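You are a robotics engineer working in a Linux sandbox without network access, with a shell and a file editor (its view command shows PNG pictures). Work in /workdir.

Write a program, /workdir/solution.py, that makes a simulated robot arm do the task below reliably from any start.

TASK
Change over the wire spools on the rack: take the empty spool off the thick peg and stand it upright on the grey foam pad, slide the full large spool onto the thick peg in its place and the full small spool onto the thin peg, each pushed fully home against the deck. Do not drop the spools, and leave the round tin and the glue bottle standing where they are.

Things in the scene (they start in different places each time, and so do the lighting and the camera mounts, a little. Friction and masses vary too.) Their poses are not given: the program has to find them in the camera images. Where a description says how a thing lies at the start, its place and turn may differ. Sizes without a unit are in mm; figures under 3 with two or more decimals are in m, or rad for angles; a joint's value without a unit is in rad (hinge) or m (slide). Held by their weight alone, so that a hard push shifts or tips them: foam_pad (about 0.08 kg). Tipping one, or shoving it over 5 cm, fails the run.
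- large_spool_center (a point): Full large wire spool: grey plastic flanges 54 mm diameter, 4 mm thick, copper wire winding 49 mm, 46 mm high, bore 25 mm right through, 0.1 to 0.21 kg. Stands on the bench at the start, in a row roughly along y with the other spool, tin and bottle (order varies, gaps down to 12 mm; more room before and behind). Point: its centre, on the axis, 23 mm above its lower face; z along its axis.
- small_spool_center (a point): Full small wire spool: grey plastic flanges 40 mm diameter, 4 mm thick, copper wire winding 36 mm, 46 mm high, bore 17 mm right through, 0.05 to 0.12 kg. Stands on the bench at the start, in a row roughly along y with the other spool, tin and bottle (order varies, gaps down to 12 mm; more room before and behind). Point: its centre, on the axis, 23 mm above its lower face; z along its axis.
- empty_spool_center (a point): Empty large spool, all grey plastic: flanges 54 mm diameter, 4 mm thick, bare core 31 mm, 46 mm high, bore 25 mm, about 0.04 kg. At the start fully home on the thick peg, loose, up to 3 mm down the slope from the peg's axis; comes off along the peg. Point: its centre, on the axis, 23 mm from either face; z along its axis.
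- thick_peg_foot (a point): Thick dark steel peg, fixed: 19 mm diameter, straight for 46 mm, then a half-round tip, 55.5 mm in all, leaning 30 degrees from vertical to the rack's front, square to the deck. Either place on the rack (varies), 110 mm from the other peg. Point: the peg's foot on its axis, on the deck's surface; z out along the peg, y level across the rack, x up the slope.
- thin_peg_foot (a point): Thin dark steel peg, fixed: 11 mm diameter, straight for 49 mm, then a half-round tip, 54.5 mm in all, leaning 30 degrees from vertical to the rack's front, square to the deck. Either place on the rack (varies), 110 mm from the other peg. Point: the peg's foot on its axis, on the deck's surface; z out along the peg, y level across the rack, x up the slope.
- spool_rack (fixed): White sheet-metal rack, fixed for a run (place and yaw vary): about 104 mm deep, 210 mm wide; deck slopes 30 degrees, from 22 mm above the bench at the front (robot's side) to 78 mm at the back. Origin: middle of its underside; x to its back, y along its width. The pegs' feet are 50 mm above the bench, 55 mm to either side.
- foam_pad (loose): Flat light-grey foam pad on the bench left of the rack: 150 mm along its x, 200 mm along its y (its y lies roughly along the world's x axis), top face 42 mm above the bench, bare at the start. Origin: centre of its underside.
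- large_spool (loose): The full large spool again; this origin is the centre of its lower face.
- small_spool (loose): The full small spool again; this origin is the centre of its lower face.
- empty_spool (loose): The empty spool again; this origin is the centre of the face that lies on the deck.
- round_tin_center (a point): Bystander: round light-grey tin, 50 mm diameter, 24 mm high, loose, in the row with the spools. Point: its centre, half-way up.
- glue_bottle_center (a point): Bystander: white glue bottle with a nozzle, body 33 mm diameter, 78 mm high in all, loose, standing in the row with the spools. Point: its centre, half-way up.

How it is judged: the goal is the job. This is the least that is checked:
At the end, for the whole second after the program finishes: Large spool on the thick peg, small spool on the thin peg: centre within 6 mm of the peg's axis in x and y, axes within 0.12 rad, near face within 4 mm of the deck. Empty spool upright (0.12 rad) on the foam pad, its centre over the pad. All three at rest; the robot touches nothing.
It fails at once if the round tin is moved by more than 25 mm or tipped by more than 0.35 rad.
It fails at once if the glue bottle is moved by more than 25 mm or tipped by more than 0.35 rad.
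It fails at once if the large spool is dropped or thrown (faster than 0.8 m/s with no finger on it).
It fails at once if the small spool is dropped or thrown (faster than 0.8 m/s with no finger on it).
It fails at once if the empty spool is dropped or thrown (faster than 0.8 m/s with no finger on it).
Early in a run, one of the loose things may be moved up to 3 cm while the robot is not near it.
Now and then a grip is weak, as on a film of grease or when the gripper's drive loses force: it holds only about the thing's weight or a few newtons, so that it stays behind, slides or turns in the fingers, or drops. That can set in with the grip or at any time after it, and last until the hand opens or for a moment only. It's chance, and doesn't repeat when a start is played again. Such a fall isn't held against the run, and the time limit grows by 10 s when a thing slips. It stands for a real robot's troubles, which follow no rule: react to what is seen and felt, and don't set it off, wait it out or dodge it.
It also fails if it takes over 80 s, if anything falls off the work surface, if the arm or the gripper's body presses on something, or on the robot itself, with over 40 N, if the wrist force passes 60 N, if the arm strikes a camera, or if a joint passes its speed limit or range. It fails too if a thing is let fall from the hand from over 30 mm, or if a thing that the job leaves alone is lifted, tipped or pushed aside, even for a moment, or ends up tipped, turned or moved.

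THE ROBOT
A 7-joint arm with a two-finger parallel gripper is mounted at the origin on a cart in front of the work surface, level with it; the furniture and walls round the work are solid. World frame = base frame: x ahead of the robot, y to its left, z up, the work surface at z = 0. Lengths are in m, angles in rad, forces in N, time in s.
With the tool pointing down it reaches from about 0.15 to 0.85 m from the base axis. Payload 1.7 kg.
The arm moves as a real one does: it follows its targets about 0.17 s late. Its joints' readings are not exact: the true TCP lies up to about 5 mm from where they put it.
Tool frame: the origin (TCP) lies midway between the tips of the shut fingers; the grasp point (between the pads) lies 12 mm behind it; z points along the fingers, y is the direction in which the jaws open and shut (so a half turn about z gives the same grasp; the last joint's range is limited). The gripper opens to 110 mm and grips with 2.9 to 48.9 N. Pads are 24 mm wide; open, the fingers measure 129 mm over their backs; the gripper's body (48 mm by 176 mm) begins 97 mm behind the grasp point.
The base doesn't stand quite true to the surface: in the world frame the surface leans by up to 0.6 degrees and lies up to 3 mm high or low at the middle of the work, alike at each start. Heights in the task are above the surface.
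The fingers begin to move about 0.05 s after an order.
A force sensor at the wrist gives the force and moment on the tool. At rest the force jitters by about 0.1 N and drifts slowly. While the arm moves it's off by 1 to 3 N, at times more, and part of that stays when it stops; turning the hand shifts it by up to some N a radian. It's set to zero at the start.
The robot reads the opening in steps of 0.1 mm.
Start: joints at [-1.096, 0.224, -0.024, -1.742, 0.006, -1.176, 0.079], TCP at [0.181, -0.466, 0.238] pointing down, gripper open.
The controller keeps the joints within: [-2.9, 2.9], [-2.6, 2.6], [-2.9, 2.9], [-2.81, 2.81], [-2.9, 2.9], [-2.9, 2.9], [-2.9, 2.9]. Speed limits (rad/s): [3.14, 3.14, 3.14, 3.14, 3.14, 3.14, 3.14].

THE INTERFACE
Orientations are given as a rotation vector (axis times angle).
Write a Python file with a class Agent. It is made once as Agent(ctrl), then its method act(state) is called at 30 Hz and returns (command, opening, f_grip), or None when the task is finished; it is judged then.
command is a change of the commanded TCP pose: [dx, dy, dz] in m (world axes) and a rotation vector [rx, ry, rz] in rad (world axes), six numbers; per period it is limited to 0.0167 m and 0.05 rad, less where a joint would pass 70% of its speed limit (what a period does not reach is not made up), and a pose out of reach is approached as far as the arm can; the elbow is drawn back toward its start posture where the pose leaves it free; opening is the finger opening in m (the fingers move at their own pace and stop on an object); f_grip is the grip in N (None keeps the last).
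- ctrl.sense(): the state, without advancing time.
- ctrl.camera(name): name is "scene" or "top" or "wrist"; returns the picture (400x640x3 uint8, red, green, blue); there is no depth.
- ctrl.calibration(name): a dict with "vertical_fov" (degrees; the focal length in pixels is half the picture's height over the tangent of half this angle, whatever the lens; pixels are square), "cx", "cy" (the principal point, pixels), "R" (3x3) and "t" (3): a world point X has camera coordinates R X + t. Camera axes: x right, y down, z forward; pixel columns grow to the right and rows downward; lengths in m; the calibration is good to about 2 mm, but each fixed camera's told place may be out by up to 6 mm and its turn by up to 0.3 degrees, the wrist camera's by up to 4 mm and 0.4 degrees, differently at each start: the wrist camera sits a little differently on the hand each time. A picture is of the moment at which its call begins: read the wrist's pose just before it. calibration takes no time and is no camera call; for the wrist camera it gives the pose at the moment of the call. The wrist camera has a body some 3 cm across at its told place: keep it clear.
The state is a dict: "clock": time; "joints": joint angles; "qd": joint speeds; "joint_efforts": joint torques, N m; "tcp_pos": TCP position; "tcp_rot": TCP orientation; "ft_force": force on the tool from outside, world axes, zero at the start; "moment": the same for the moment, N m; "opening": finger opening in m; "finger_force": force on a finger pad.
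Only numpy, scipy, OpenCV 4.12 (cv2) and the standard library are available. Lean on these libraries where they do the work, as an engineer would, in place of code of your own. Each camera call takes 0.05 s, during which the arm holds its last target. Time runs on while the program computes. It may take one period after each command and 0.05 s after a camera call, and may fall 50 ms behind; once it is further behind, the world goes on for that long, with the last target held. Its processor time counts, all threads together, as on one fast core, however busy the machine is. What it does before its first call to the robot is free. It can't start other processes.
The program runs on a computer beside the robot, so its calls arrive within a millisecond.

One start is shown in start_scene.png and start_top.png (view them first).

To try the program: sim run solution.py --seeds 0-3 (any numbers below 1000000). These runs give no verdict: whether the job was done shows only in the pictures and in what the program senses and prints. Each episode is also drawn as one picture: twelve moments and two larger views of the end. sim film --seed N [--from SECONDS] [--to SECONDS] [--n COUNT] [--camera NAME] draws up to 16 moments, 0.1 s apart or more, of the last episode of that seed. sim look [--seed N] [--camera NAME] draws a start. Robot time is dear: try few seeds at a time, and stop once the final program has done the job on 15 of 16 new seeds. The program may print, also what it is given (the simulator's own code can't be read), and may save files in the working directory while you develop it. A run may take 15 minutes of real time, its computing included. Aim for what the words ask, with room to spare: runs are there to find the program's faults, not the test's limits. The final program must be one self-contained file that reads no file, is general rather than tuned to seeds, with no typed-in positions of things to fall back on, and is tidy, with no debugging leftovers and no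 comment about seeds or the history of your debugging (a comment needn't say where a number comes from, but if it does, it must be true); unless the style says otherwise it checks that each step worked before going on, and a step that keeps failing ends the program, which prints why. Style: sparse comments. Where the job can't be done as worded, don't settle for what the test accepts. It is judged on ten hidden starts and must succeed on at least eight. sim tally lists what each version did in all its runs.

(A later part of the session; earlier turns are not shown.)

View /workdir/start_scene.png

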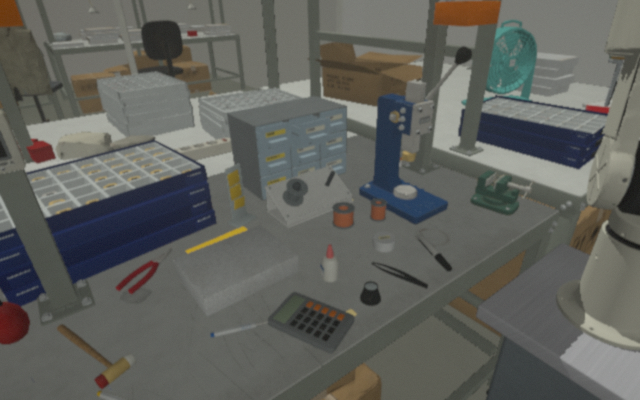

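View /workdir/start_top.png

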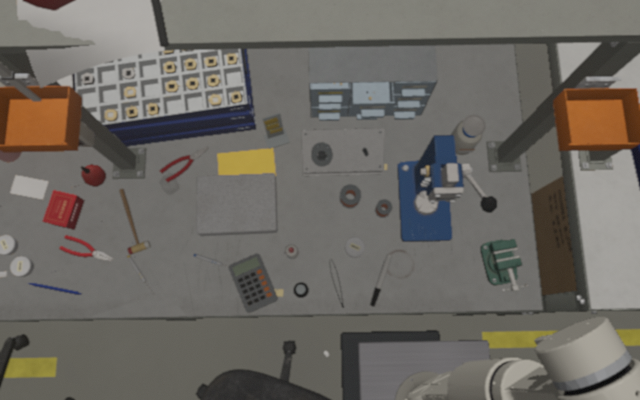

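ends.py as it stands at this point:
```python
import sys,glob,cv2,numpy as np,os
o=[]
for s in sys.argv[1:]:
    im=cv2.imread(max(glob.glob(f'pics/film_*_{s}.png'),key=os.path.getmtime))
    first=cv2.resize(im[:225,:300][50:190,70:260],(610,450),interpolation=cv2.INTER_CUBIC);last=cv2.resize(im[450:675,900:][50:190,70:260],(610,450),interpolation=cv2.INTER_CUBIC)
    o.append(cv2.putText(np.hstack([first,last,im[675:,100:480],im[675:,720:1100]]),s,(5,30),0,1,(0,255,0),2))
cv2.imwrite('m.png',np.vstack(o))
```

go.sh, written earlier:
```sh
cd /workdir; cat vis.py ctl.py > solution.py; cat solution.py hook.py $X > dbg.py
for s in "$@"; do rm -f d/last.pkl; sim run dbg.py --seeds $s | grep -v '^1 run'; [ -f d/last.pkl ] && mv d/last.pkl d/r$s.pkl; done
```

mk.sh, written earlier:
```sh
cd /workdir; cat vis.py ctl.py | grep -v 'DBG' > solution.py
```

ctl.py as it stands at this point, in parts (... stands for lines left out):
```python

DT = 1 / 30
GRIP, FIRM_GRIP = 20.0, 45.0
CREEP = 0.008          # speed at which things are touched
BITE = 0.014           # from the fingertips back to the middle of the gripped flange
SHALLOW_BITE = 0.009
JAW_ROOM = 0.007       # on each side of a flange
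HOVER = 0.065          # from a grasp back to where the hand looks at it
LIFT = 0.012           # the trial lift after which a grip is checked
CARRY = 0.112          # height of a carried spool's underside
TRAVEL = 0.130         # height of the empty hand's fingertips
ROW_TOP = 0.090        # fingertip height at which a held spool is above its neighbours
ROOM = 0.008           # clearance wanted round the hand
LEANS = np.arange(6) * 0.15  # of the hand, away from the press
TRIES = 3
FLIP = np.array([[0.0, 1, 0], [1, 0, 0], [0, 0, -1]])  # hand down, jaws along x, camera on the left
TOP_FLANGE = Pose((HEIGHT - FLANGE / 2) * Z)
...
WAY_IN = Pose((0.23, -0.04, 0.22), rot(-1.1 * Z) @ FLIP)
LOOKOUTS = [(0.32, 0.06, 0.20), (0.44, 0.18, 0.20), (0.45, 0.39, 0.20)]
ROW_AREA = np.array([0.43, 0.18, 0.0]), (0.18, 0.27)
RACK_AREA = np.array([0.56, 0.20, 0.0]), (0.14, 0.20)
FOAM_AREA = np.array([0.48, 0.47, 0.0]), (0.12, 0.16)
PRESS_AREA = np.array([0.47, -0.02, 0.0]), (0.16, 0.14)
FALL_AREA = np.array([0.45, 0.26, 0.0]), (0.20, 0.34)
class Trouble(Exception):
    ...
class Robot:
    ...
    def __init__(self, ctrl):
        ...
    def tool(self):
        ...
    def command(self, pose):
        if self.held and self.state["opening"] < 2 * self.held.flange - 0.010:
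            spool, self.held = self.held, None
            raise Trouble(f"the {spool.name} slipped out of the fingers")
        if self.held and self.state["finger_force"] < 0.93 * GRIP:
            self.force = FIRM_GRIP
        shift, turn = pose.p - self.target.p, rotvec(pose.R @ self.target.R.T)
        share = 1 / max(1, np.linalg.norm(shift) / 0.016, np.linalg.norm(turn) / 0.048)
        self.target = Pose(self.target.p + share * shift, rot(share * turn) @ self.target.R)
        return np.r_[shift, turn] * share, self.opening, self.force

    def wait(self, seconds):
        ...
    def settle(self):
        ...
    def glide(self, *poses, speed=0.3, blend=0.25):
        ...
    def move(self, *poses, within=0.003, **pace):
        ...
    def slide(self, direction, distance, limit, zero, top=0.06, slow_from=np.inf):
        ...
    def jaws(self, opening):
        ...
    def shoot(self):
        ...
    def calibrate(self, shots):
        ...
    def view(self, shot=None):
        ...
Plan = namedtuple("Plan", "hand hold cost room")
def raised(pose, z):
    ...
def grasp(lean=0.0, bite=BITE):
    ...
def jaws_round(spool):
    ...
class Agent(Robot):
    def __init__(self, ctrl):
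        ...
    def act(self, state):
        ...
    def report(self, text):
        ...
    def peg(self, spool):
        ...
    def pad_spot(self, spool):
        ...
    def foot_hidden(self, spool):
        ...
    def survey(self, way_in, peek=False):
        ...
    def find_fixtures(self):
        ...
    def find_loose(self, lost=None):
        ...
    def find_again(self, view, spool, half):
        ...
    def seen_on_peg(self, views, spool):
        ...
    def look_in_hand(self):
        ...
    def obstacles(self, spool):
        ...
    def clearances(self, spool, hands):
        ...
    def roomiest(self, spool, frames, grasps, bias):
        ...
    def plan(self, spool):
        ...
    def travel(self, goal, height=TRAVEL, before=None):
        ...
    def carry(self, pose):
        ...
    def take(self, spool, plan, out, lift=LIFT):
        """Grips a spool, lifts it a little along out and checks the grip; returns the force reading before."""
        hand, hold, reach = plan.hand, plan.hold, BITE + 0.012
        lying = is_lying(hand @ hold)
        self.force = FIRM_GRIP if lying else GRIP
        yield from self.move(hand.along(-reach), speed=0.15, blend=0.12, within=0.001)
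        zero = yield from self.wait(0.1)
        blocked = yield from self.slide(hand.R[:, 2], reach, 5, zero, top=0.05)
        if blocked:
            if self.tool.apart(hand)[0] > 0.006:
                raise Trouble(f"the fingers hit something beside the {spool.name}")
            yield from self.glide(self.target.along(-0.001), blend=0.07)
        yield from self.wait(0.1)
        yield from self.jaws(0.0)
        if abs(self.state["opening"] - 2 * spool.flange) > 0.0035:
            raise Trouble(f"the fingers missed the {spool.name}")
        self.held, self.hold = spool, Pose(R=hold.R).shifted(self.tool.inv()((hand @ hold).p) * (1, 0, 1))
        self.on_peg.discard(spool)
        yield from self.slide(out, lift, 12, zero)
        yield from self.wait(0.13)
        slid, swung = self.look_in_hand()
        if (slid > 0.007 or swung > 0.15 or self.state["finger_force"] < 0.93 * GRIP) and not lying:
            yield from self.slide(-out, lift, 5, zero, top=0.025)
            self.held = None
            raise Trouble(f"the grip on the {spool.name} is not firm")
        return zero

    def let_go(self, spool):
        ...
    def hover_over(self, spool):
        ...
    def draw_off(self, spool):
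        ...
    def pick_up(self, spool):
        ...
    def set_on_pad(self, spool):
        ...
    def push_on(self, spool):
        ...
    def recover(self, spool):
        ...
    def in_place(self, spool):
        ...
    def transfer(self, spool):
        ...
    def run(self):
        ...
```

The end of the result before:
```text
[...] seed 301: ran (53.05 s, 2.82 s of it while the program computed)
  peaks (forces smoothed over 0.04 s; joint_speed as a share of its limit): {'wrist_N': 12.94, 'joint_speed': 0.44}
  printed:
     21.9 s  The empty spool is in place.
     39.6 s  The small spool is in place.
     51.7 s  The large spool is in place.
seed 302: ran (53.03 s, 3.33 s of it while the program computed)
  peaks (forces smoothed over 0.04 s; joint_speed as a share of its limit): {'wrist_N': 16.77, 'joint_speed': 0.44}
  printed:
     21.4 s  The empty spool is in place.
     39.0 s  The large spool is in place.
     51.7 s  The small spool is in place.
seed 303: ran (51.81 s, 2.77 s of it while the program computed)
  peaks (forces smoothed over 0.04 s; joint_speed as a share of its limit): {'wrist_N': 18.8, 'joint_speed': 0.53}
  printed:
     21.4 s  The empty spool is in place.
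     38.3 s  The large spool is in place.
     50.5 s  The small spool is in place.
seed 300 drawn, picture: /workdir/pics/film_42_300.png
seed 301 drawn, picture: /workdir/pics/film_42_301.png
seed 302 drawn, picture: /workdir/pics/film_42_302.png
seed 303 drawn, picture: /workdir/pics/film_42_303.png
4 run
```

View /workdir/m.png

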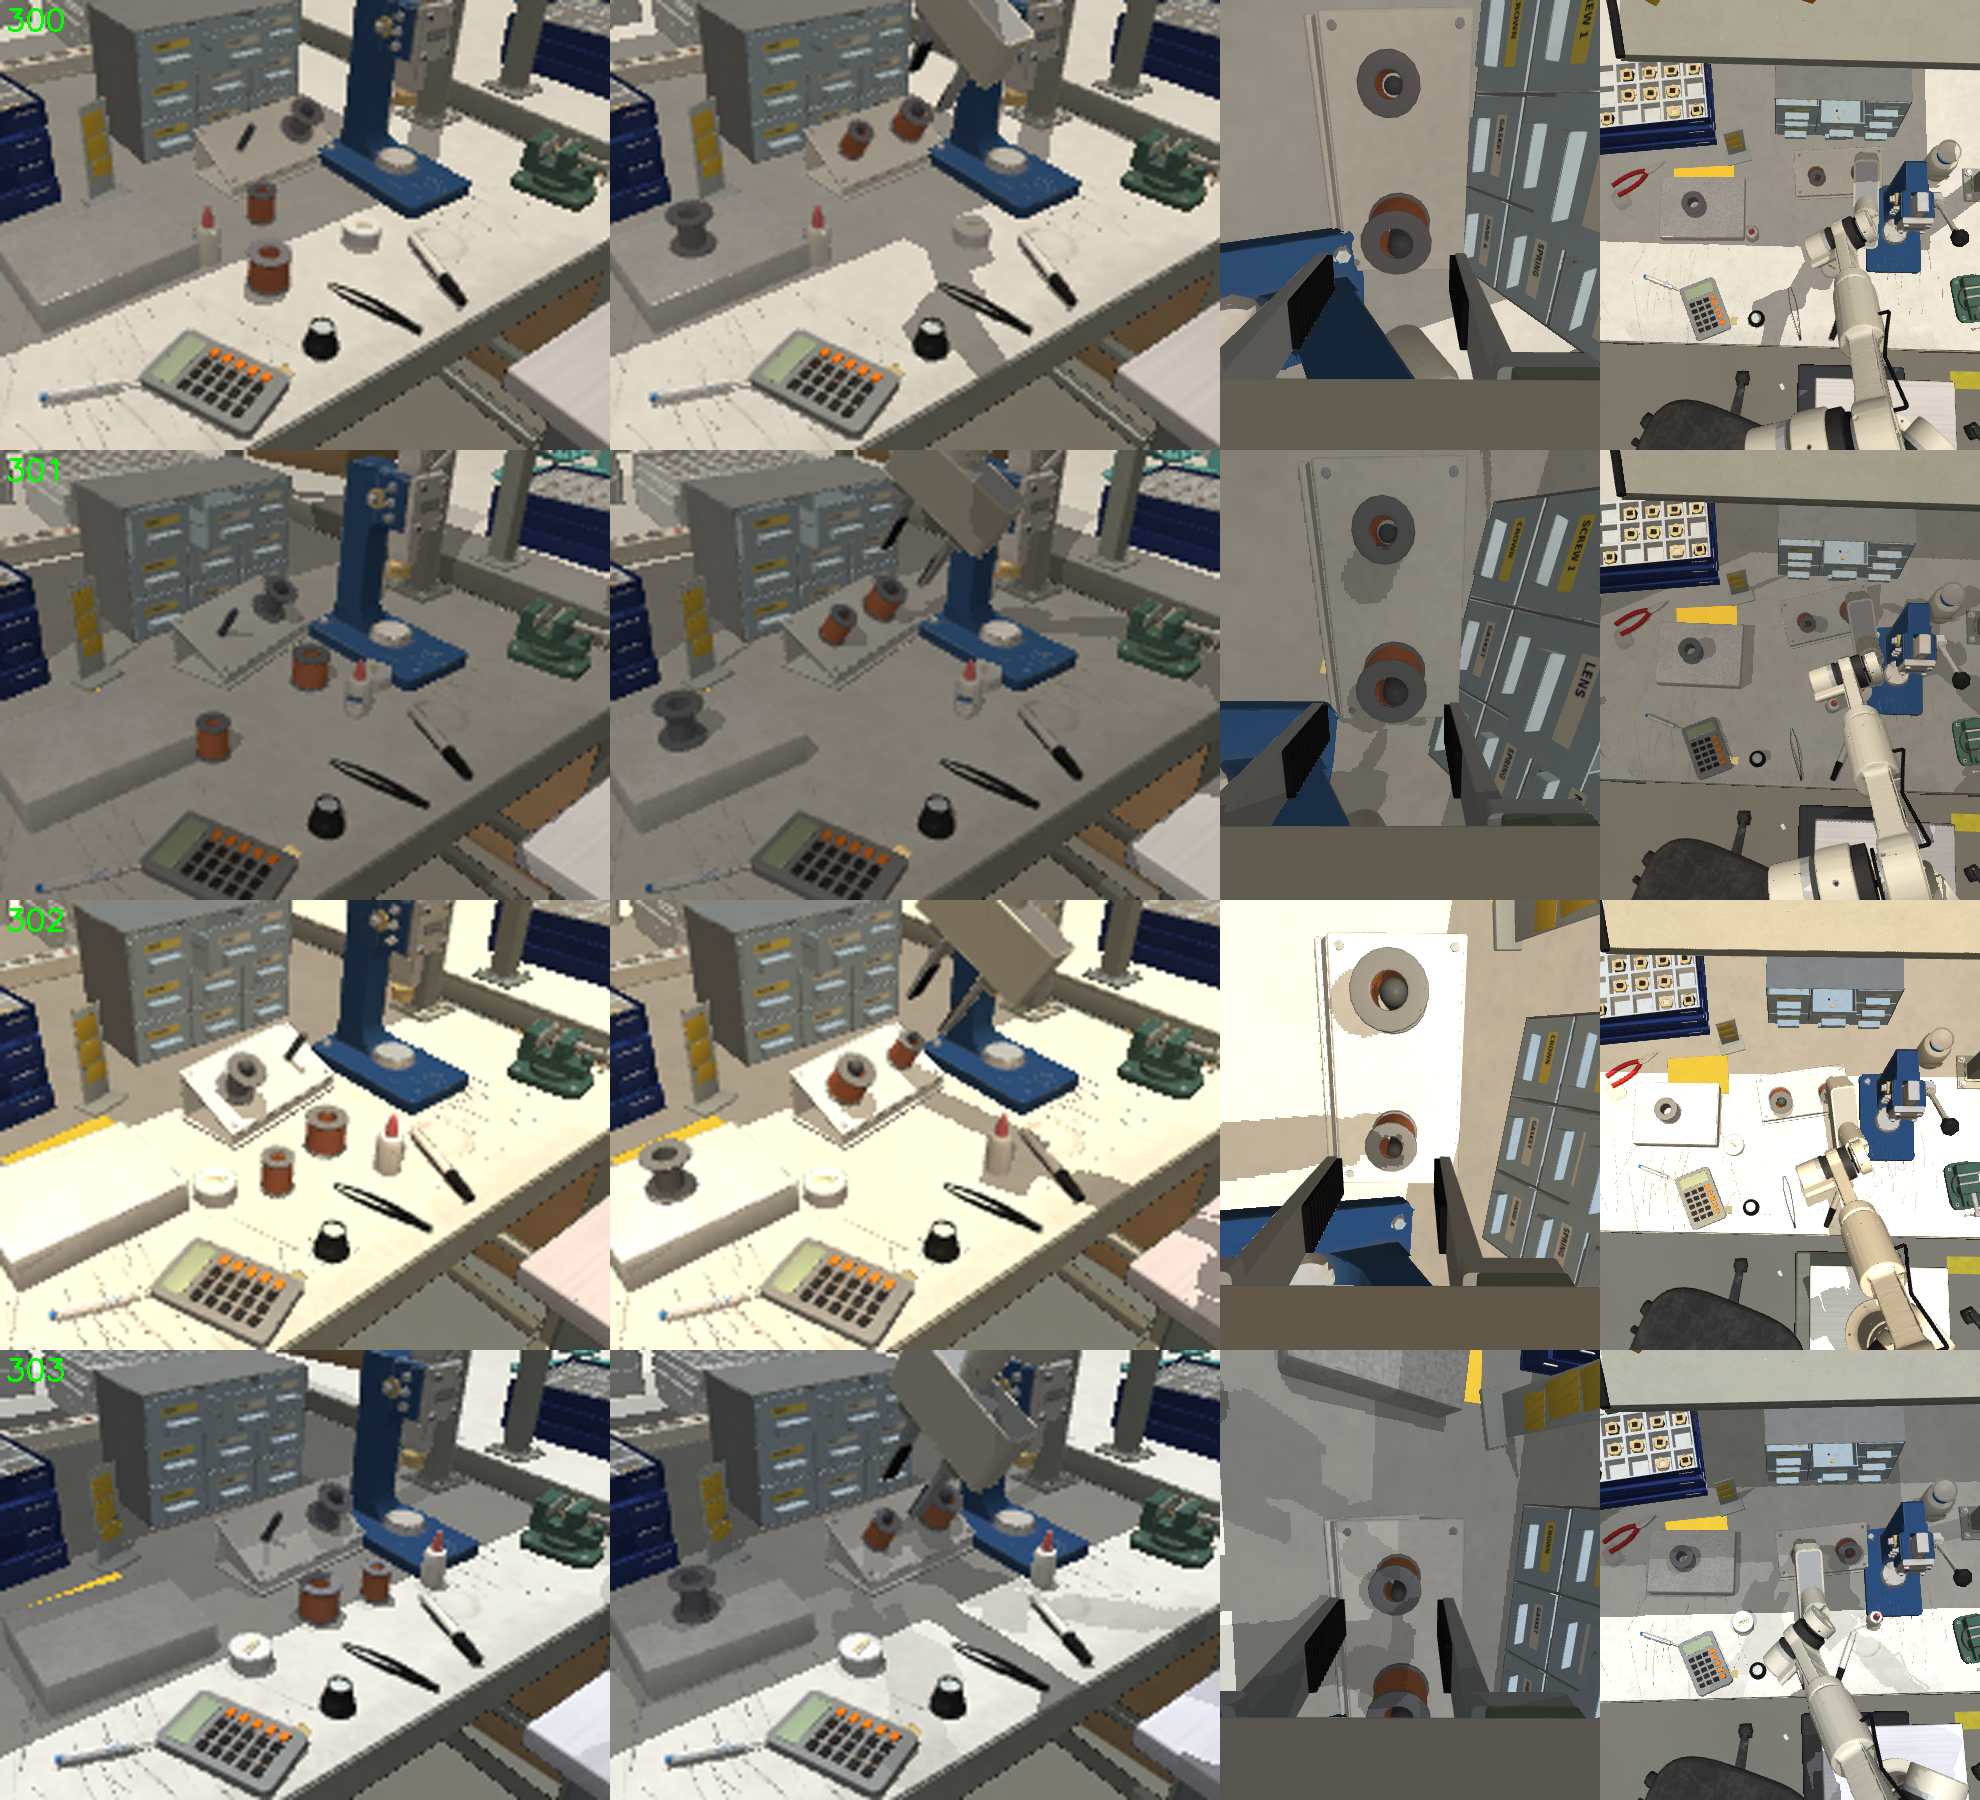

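```bash
cd /workdir && sim run solution.py --seeds 304-307 && python3 ends.py 304 305 306 307
```

View /workdir/m.png

```text
seed 304: ran (50.8 s, 2.87 s of it while the program computed)
  peaks (forces smoothed over 0.04 s; joint_speed as a share of its limit): {'wrist_N': 15.07, 'joint_speed': 0.41}
  printed:
     21.3 s  The empty spool is in place.
     38.3 s  The large spool is in place.
     49.5 s  The small spool is in place.
seed 305: ran (63.69 s, 2.99 s of it while the program computed)
  peaks (forces smoothed over 0.04 s; joint_speed as a share of its limit): {'wrist_N': 18.41, 'joint_speed': 0.6}
  printed:
     16.0 s  Recovering: the grip on the empty spool is not firm.
     27.6 s  The empty spool is in place.
     44.7 s  The small spool is in place.
     49.8 s  Recovering: the large spool slipped out of the fingers.
     62.3 s  The large spool is in place.
seed 306: ran (48.81 s, 2.84 s of it while the program computed)
  peaks (forces smoothed over 0.04 s; joint_speed as a share of its limit): {'wrist_N': 17.37, 'joint_speed': 0.41}
  printed:
     19.7 s  The empty spool is in place.
     35.9 s  The large spool is in place.
     47.5 s  The small spool is in place.
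seed 307: ran (52.14 s, 3.17 s of it while the program computed)
  peaks (forces smoothed over 0.04 s; joint_speed as a share of its limit): {'wrist_N': 13.76, 'joint_speed': 0.42}
  printed:
     21.4 s  The empty spool is in place.
     38.6 s  The large spool is in place.
     50.8 s  The small spool is in place.
seed 304 drawn, picture: /workdir/pics/film_46_304.png
seed 305 drawn, picture: /workdir/pics/film_46_305.png
seed 306 drawn, picture: /workdir/pics/film_46_306.png
seed 307 drawn, picture: /workdir/pics/film_46_307.png
4 run
```

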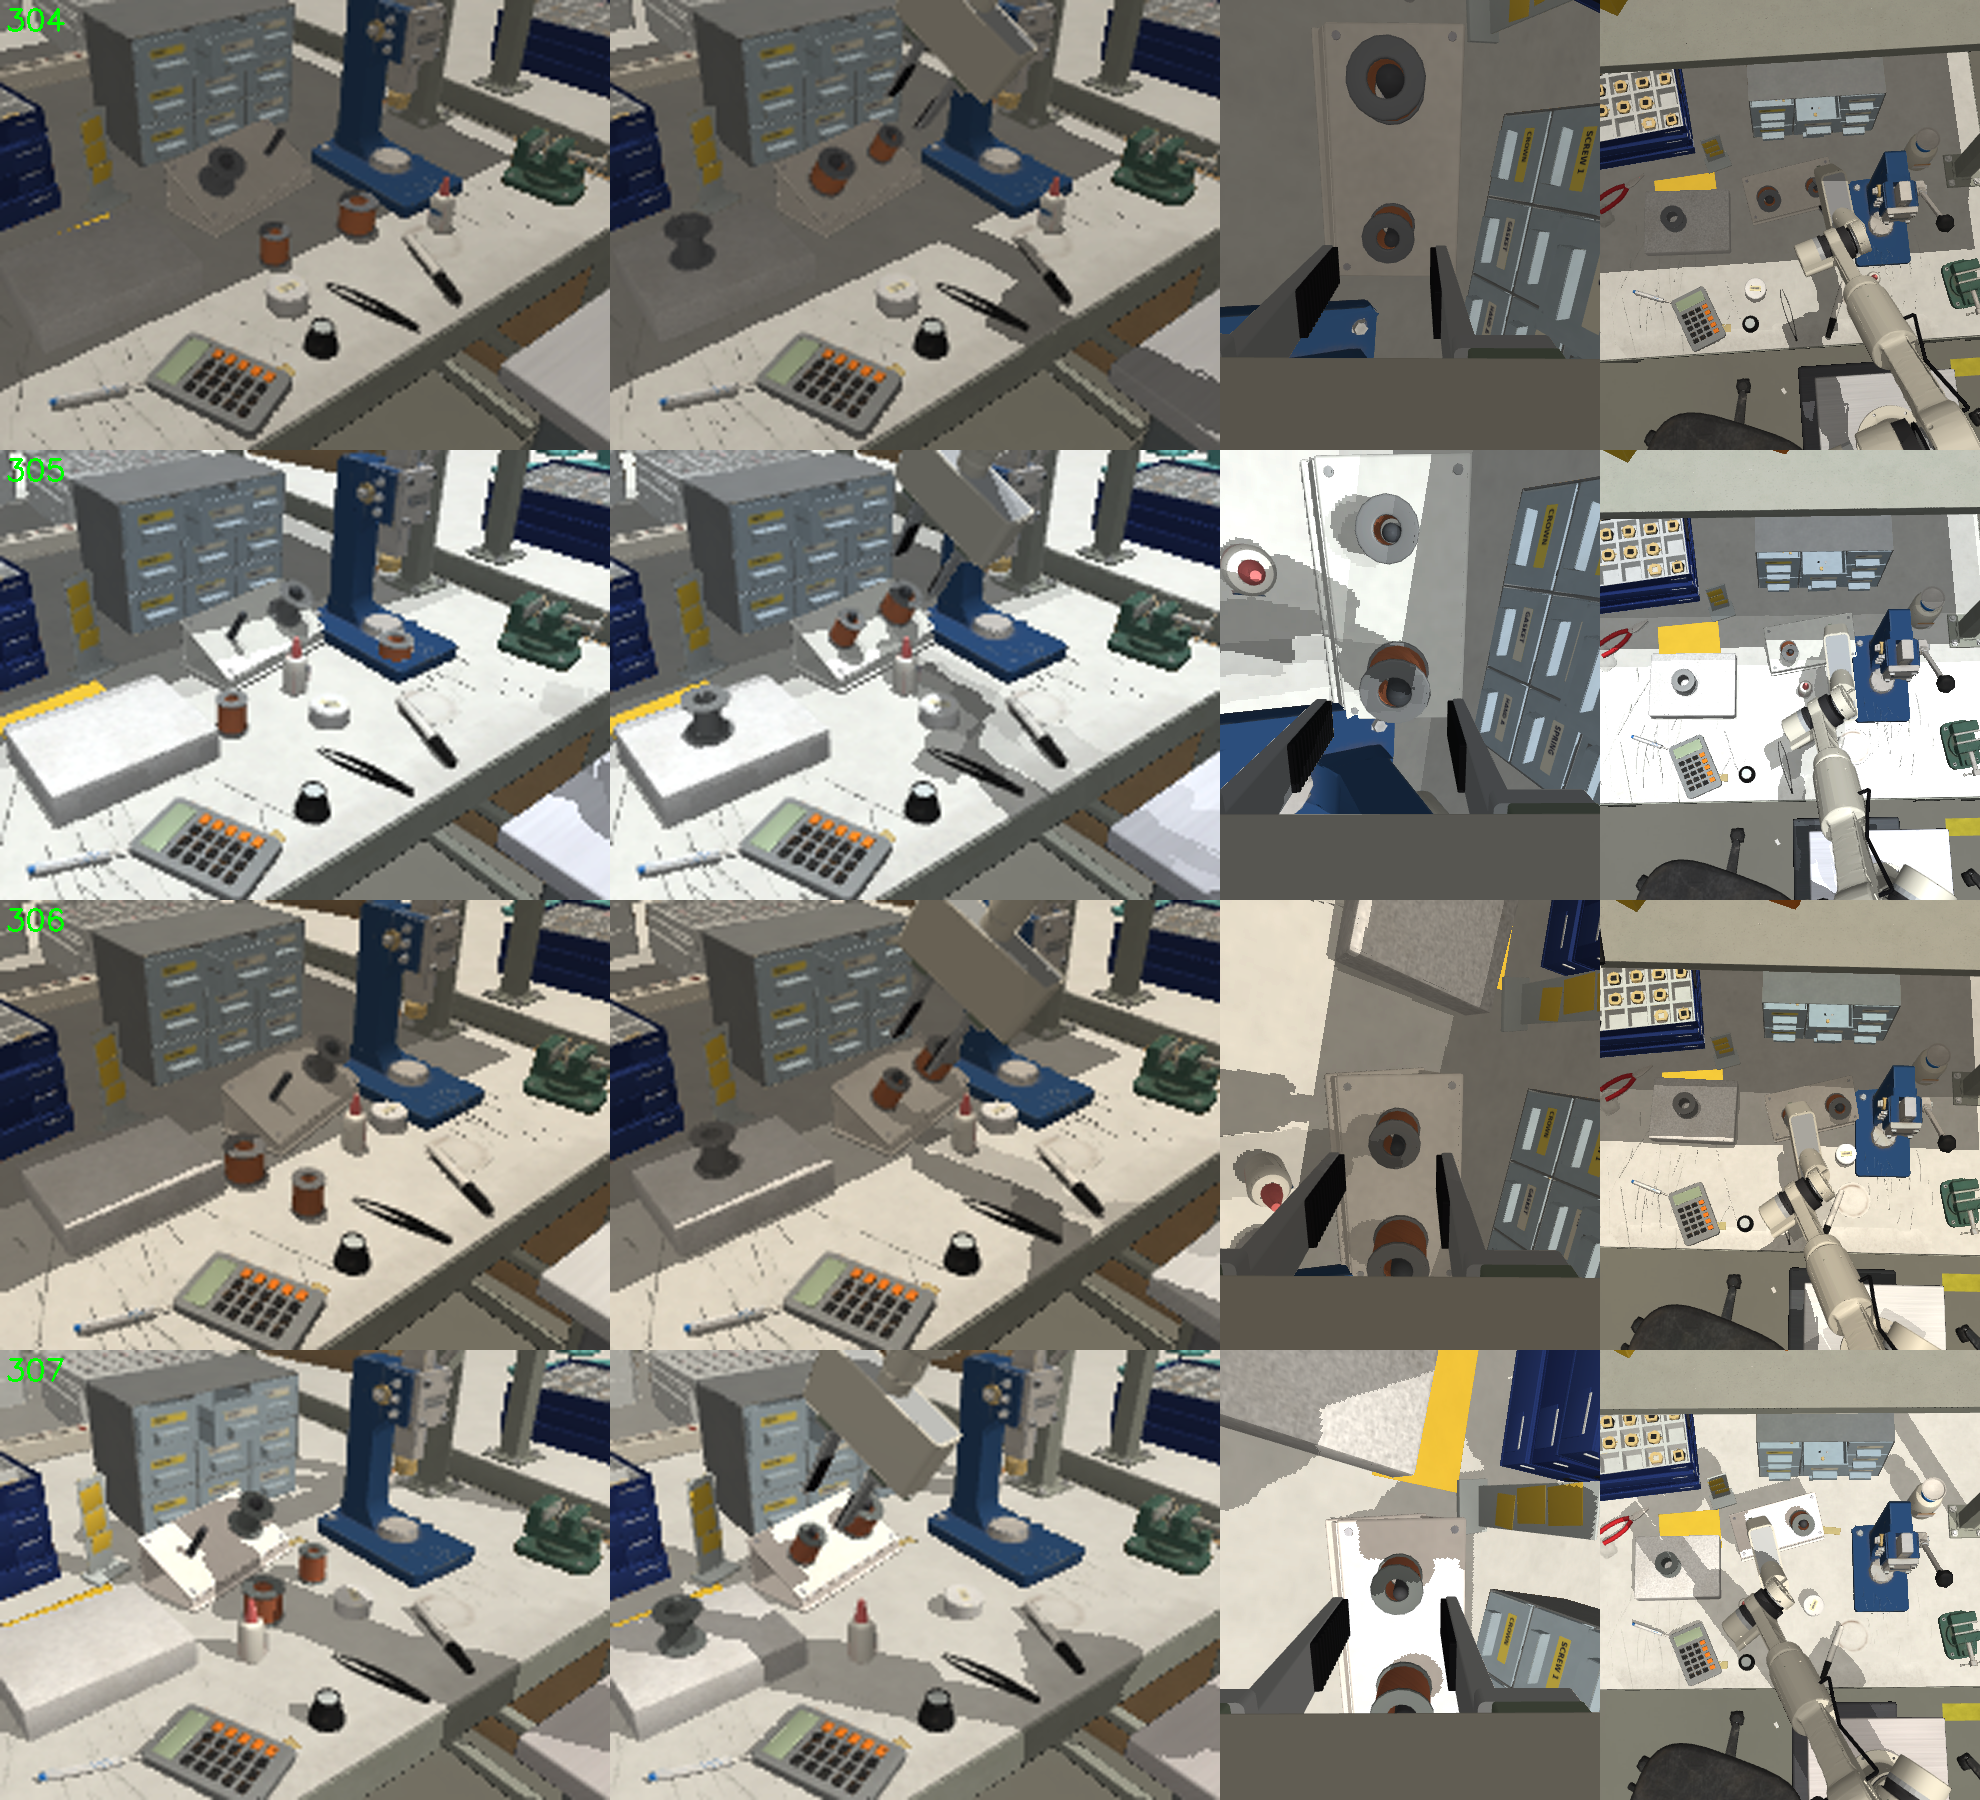

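```bash
cd /workdir && sim film --seed 305 --from 48.6 --to 50.6 --n 12 --camera wrist | tee f.txt; cp $(grep -o '/workdir/[^ ]*png' f.txt) f.png; sim run solution.py --seeds 308-311 && python3 ends.py 308 309 310 311
```

View /workdir/f.png

View /workdir/m.png

```text
picture: /workdir/pics/part_1_305.png
seed 308: ran (56.88 s, 3.16 s of it while the program computed)
  peaks (forces smoothed over 0.04 s; joint_speed as a share of its limit): {'wrist_N': 15.0, 'joint_speed': 0.41}
  printed:
     21.1 s  The empty spool is in place.
     38.4 s  The large spool is in place.
     44.3 s  Recovering: the grip on the small spool is not firm.
     55.5 s  The small spool is in place.
seed 309: ran (52.0 s, 3.3 s of it while the program computed)
  peaks (forces smoothed over 0.04 s; joint_speed as a share of its limit): {'wrist_N': 16.12, 'joint_speed': 0.45}
  printed:
     21.4 s  The empty spool is in place.
     39.1 s  The large spool is in place.
     50.6 s  The small spool is in place.
seed 310: ran (52.88 s, 2.81 s of it while the program computed)
  peaks (forces smoothed over 0.04 s; joint_speed as a share of its limit): {'wrist_N': 13.22, 'joint_speed': 0.4}
  printed:
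     21.5 s  The empty spool is in place.
     38.7 s  The large spool is in place.
     51.5 s  The small spool is in place.
seed 311: ran (43.2 s, 6.72 s of it while the program computed)
  peaks (forces smoothed over 0.04 s; joint_speed as a share of its limit): {'wrist_N': 28.12, 'joint_speed': 0.31}
  printed:
     21.5 s  The empty spool is in place.
     31.7 s  Recovering: the large spool slipped out of the fingers.
     37.8 s  Giving up: the large spool is not to be seen anywhere it could be picked up.
seed 308 drawn, picture: /workdir/pics/film_50_308.png
seed 309 drawn, picture: /workdir/pics/film_50_309.png
seed 310 drawn, picture: /workdir/pics/film_50_310.png
seed 311 drawn, picture: /workdir/pics/film_50_311.png
4 run
```

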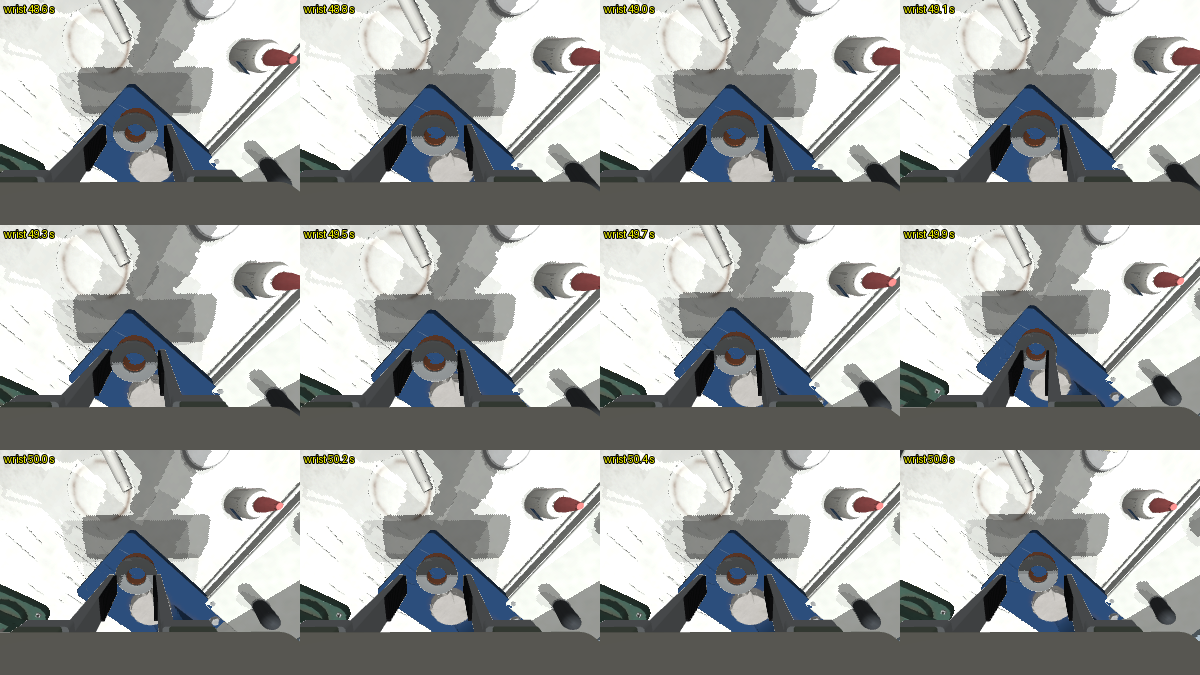

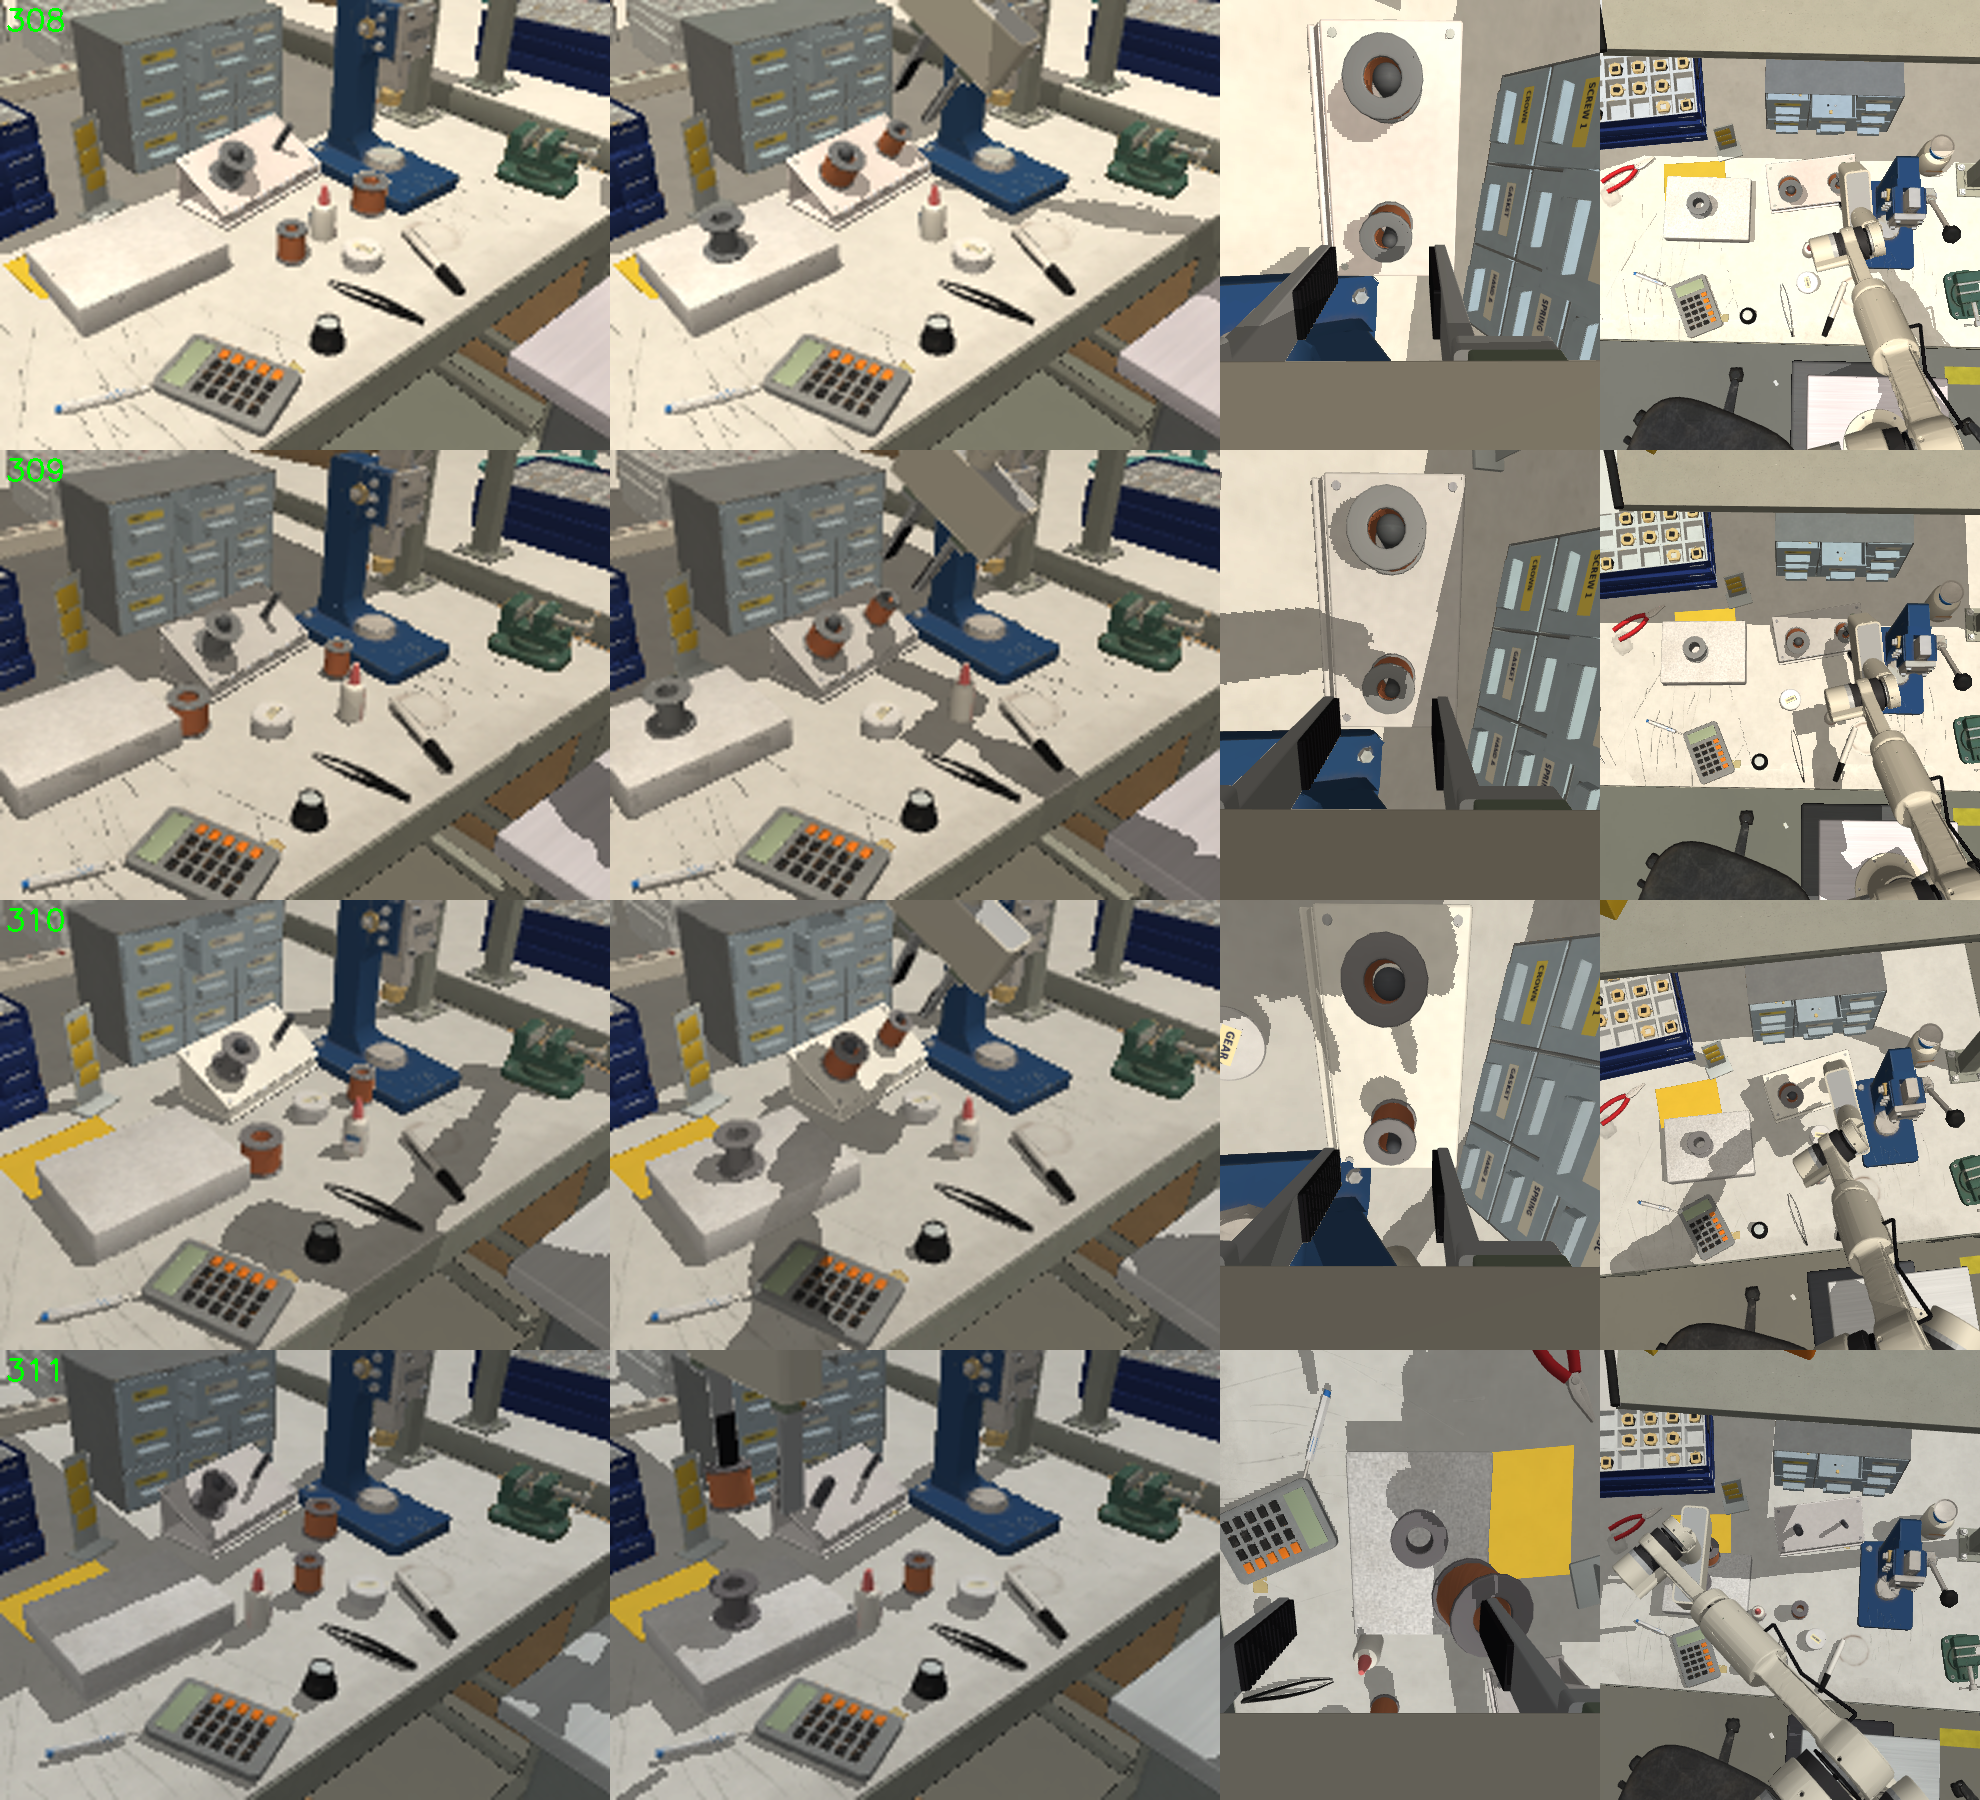

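```bash
cd /workdir && sim film --seed 311 --from 31.0 --to 32.6 --n 16 --camera wrist | tee f.txt; python3 -c "
import cv2,re;p=re.search(r'/workdir\S*png',open('f.txt').read())[0];cv2.imwrite('f.png',cv2.resize(cv2.imread(p),None,fx=1.6,fy=1.6,interpolation=cv2.INTER_CUBIC))"; sim tally | tail -3
```

View /workdir/f.png

```text
picture: /workdir/pics/part_2_311.png
version 13, dbg.py: 2 runs, on seeds 238,255; peak wrist force 13 N, highest fall 0 mm, largest shift of a thing to be left alone 0 mm
version 14, dbg.py: 1 runs, on seeds 255; peak wrist force 13 N, highest fall 0 mm, largest shift of a thing to be left alone 0 mm
version 15, solution.py as it stands: 12 runs, on seeds 300-311; peak wrist force 28 N, highest fall 0 mm, largest shift of a thing to be left alone 0 mm
```

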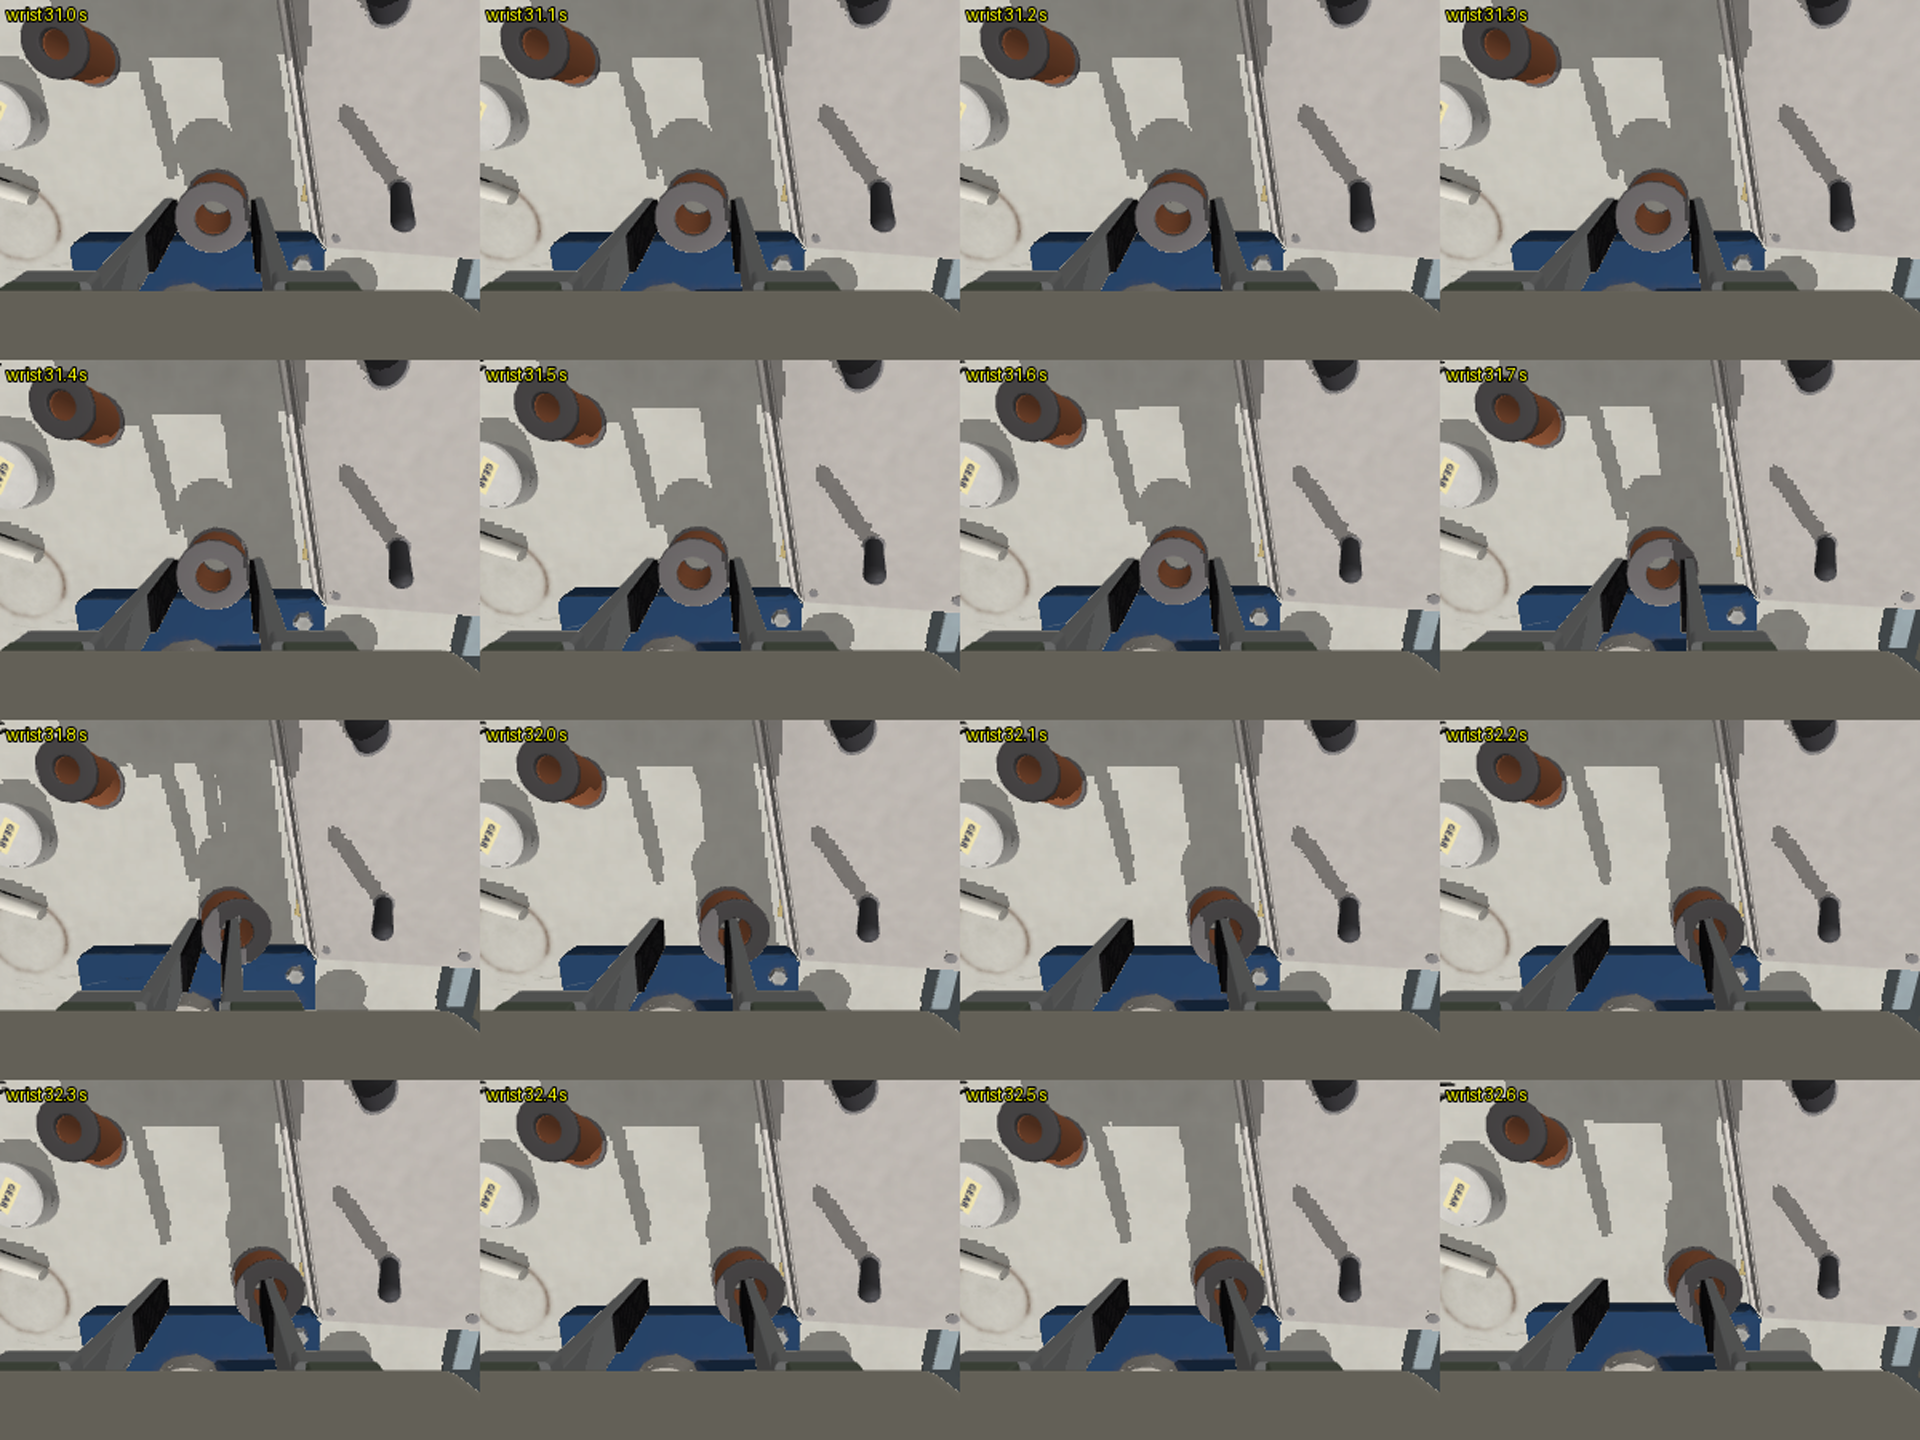

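```bash
cd /workdir && cat inj_stay.py; python3 - <<'E'
s=open('ctl.py').read()
def rep(a,b):
    global s
    assert s.count(a)==1,a
    s=s.replace(a,b)
rep("HOVER = 0.065 ","SQUEEZE = 0.005        # on each side; little enough that a finger slipping off cannot reach the bore\nHOVER = 0.065 ")
rep('self.state["opening"] < 2 * self.held.flange - 0.010','self.state["opening"] < 2 * (self.held.flange - 0.75 * SQUEEZE)')
rep("yield from self.jaws(0.0)","yield from self.jaws(2 * (spool.flange - SQUEEZE))")
open('ctl.py','w').write(s)
E
bash mk.sh; bash go.sh 311
```

```text

_B = Agent
class Agent(_B):
    done = set()
    def act(s, st):
        fake = s.held in (EMPTY, LARGE) and s.held not in s.done
        if fake: st = dict(st, finger_force=20.0); s.cur = s.held
        elif getattr(s, 'cur', None): s.done.add(s.cur); s.cur = None
        r = super().act(st)
        if fake and r: r = (r[0], 0.057, r[2])
        return r
    def push_on(s, spool):
        if spool is SMALL: s.thin = s.thin @ Pose(0.005 * Y)
        else: s.thick = s.thick @ Pose(0.0045 * X)
        yield from super().push_on(spool)
seed 311: ran (57.58 s, 2.96 s of it while the program computed)
  peaks (forces smoothed over 0.04 s; joint_speed as a share of its limit): {'wrist_N': 11.55, 'joint_speed': 0.42}
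  printed:
      7.1 s  DBG foam [ 0.469  0.404 -0.002] 0.66
      7.1 s  DBG press [ 0.496 -0.024  0.   ] -0.000 0.66
      7.1 s  DBG plan empty spool x [-0.218  0.976  0.   ] z [ 0.488  0.109 -0.866] 15.9 #10
     11.7 s  DBG rack [0.614 0.2   0.047] 0.218 -1 0.77
     11.7 s  DBG plan empty spool x [-0.216  0.976  0.   ] z [ 0.488  0.108 -0.866] 16.5 #10
     15.0 s  DBG in hand [-0.726 -0.092  0.835] [ 0.    -0.013  0.   ] 0.83 opening 0.0524 20.0
     18.6 s  DBG in hand [-0.092  0.096  0.781] [0.    0.015 0.   ] 0.87 opening 0.0524 20.0
     20.0 s  DBG down [ 0.223 -0.153 -1.443]
     21.3 s  DBG again empty spool [ 0.395  0.004 -0.251] 0.68
     21.3 s  The empty spool is in place.
     25.3 s  DBG large spool [0.512 0.069 0.001] False [0.72, 0.3, 0.26, 0.24]
     25.3 s  DBG small spool [ 0.421  0.18  -0.   ] False [0.74, 0.35, 0.29, 0.19]
     25.3 s  DBG bottle [0.407 0.277 0.002] False [0.52, 0.45, 0.33, 0.2]
     25.3 s  DBG tin [ 0.357  0.138 -0.001] False [0.51, 0.43, 0.41, 0.4]
     25.3 s  DBG empty spool [0.469 0.42  0.044] False [0.67]
     25.3 s  DBG plan large spool x [0. 1. 0.] z [ 0.  0. -1.] 16.1 #26
     25.3 s  DBG plan small spool x [ 0.     0.989 -0.149] z [-0.    -0.149 -0.989] 13.3 #27
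     25.3 s  DBG plan large spool x [0. 1. 0.] z [ 0.  0. -1.] 16.1 #26
     28.5 s  DBG again large spool [ 0.17   0.708 -0.165] 0.68
     28.5 s  DBG plan large spool x [0. 1. 0.] z [ 0.  0. -1.] 16.1 #26
     31.3 s  DBG in hand [-0.009 -0.16   2.059] [0.    0.016 0.   ] 0.77 opening 0.0536 20.0
     33.6 s  DBG in hand [-0.258 -0.04   0.519] [ 0.    -0.017  0.   ] 0.95 opening 0.0536 20.0
     37.1 s  DBG home [ 0.244  0.323 -1.553]
     38.3 s  DBG on peg [-1.398  0.174 -1.443] 0.86
     38.3 s  The large spool is in place.
     38.3 s  DBG plan small spool x [ 0.     0.989 -0.149] z [-0.    -0.149 -0.989] 13.3 #26
     40.6 s  DBG again small spool [ 0.708 -0.611 -0.252] 0.64
     40.6 s  DBG plan small spool x [ 0.     0.989 -0.149] z [-0.    -0.149 -0.989] 13.3 #26
     43.7 s  DBG in hand [-4.097 -1.444 20.511] [ 0.016 -0.06  -0.001] 0.80 opening 0.0389 3.0
     44.4 s  Recovering: the grip on the small spool is not firm.
     45.9 s  DBG on peg [-1.5 -0.   0. ] 0.00
     45.9 s  DBG again small spool [ 0.219  0.152 -0.258] 0.66
     45.9 s  DBG plan small spool x [ 0.     0.989 -0.149] z [-0.    -0.149 -0.989] 13.3 #26
     46.1 s  DBG again small spool [-0.004 -0.018 -0.189] 0.65
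     46.1 s  DBG plan small spool x [ 0.     0.989 -0.149] z [-0.    -0.149 -0.989] 13.3 #26
     49.0 s  DBG in hand [-0.584 -0.459  3.207] [0.    0.038 0.   ] 0.82 opening 0.0389 20.0
     51.4 s  DBG in hand [-0.163  0.233 -1.58 ] [ 0.    -0.042  0.   ] 0.89 opening 0.0389 20.0
     55.0 s  DBG home [ 0.322 -0.492 -1.281]
     56.2 s  DBG on peg [-2.549 -0.583 -1.625] 0.85
     56.2 s  The small spool is in place.
seed 311 drawn, picture: /workdir/pics/film_51_311.png
```

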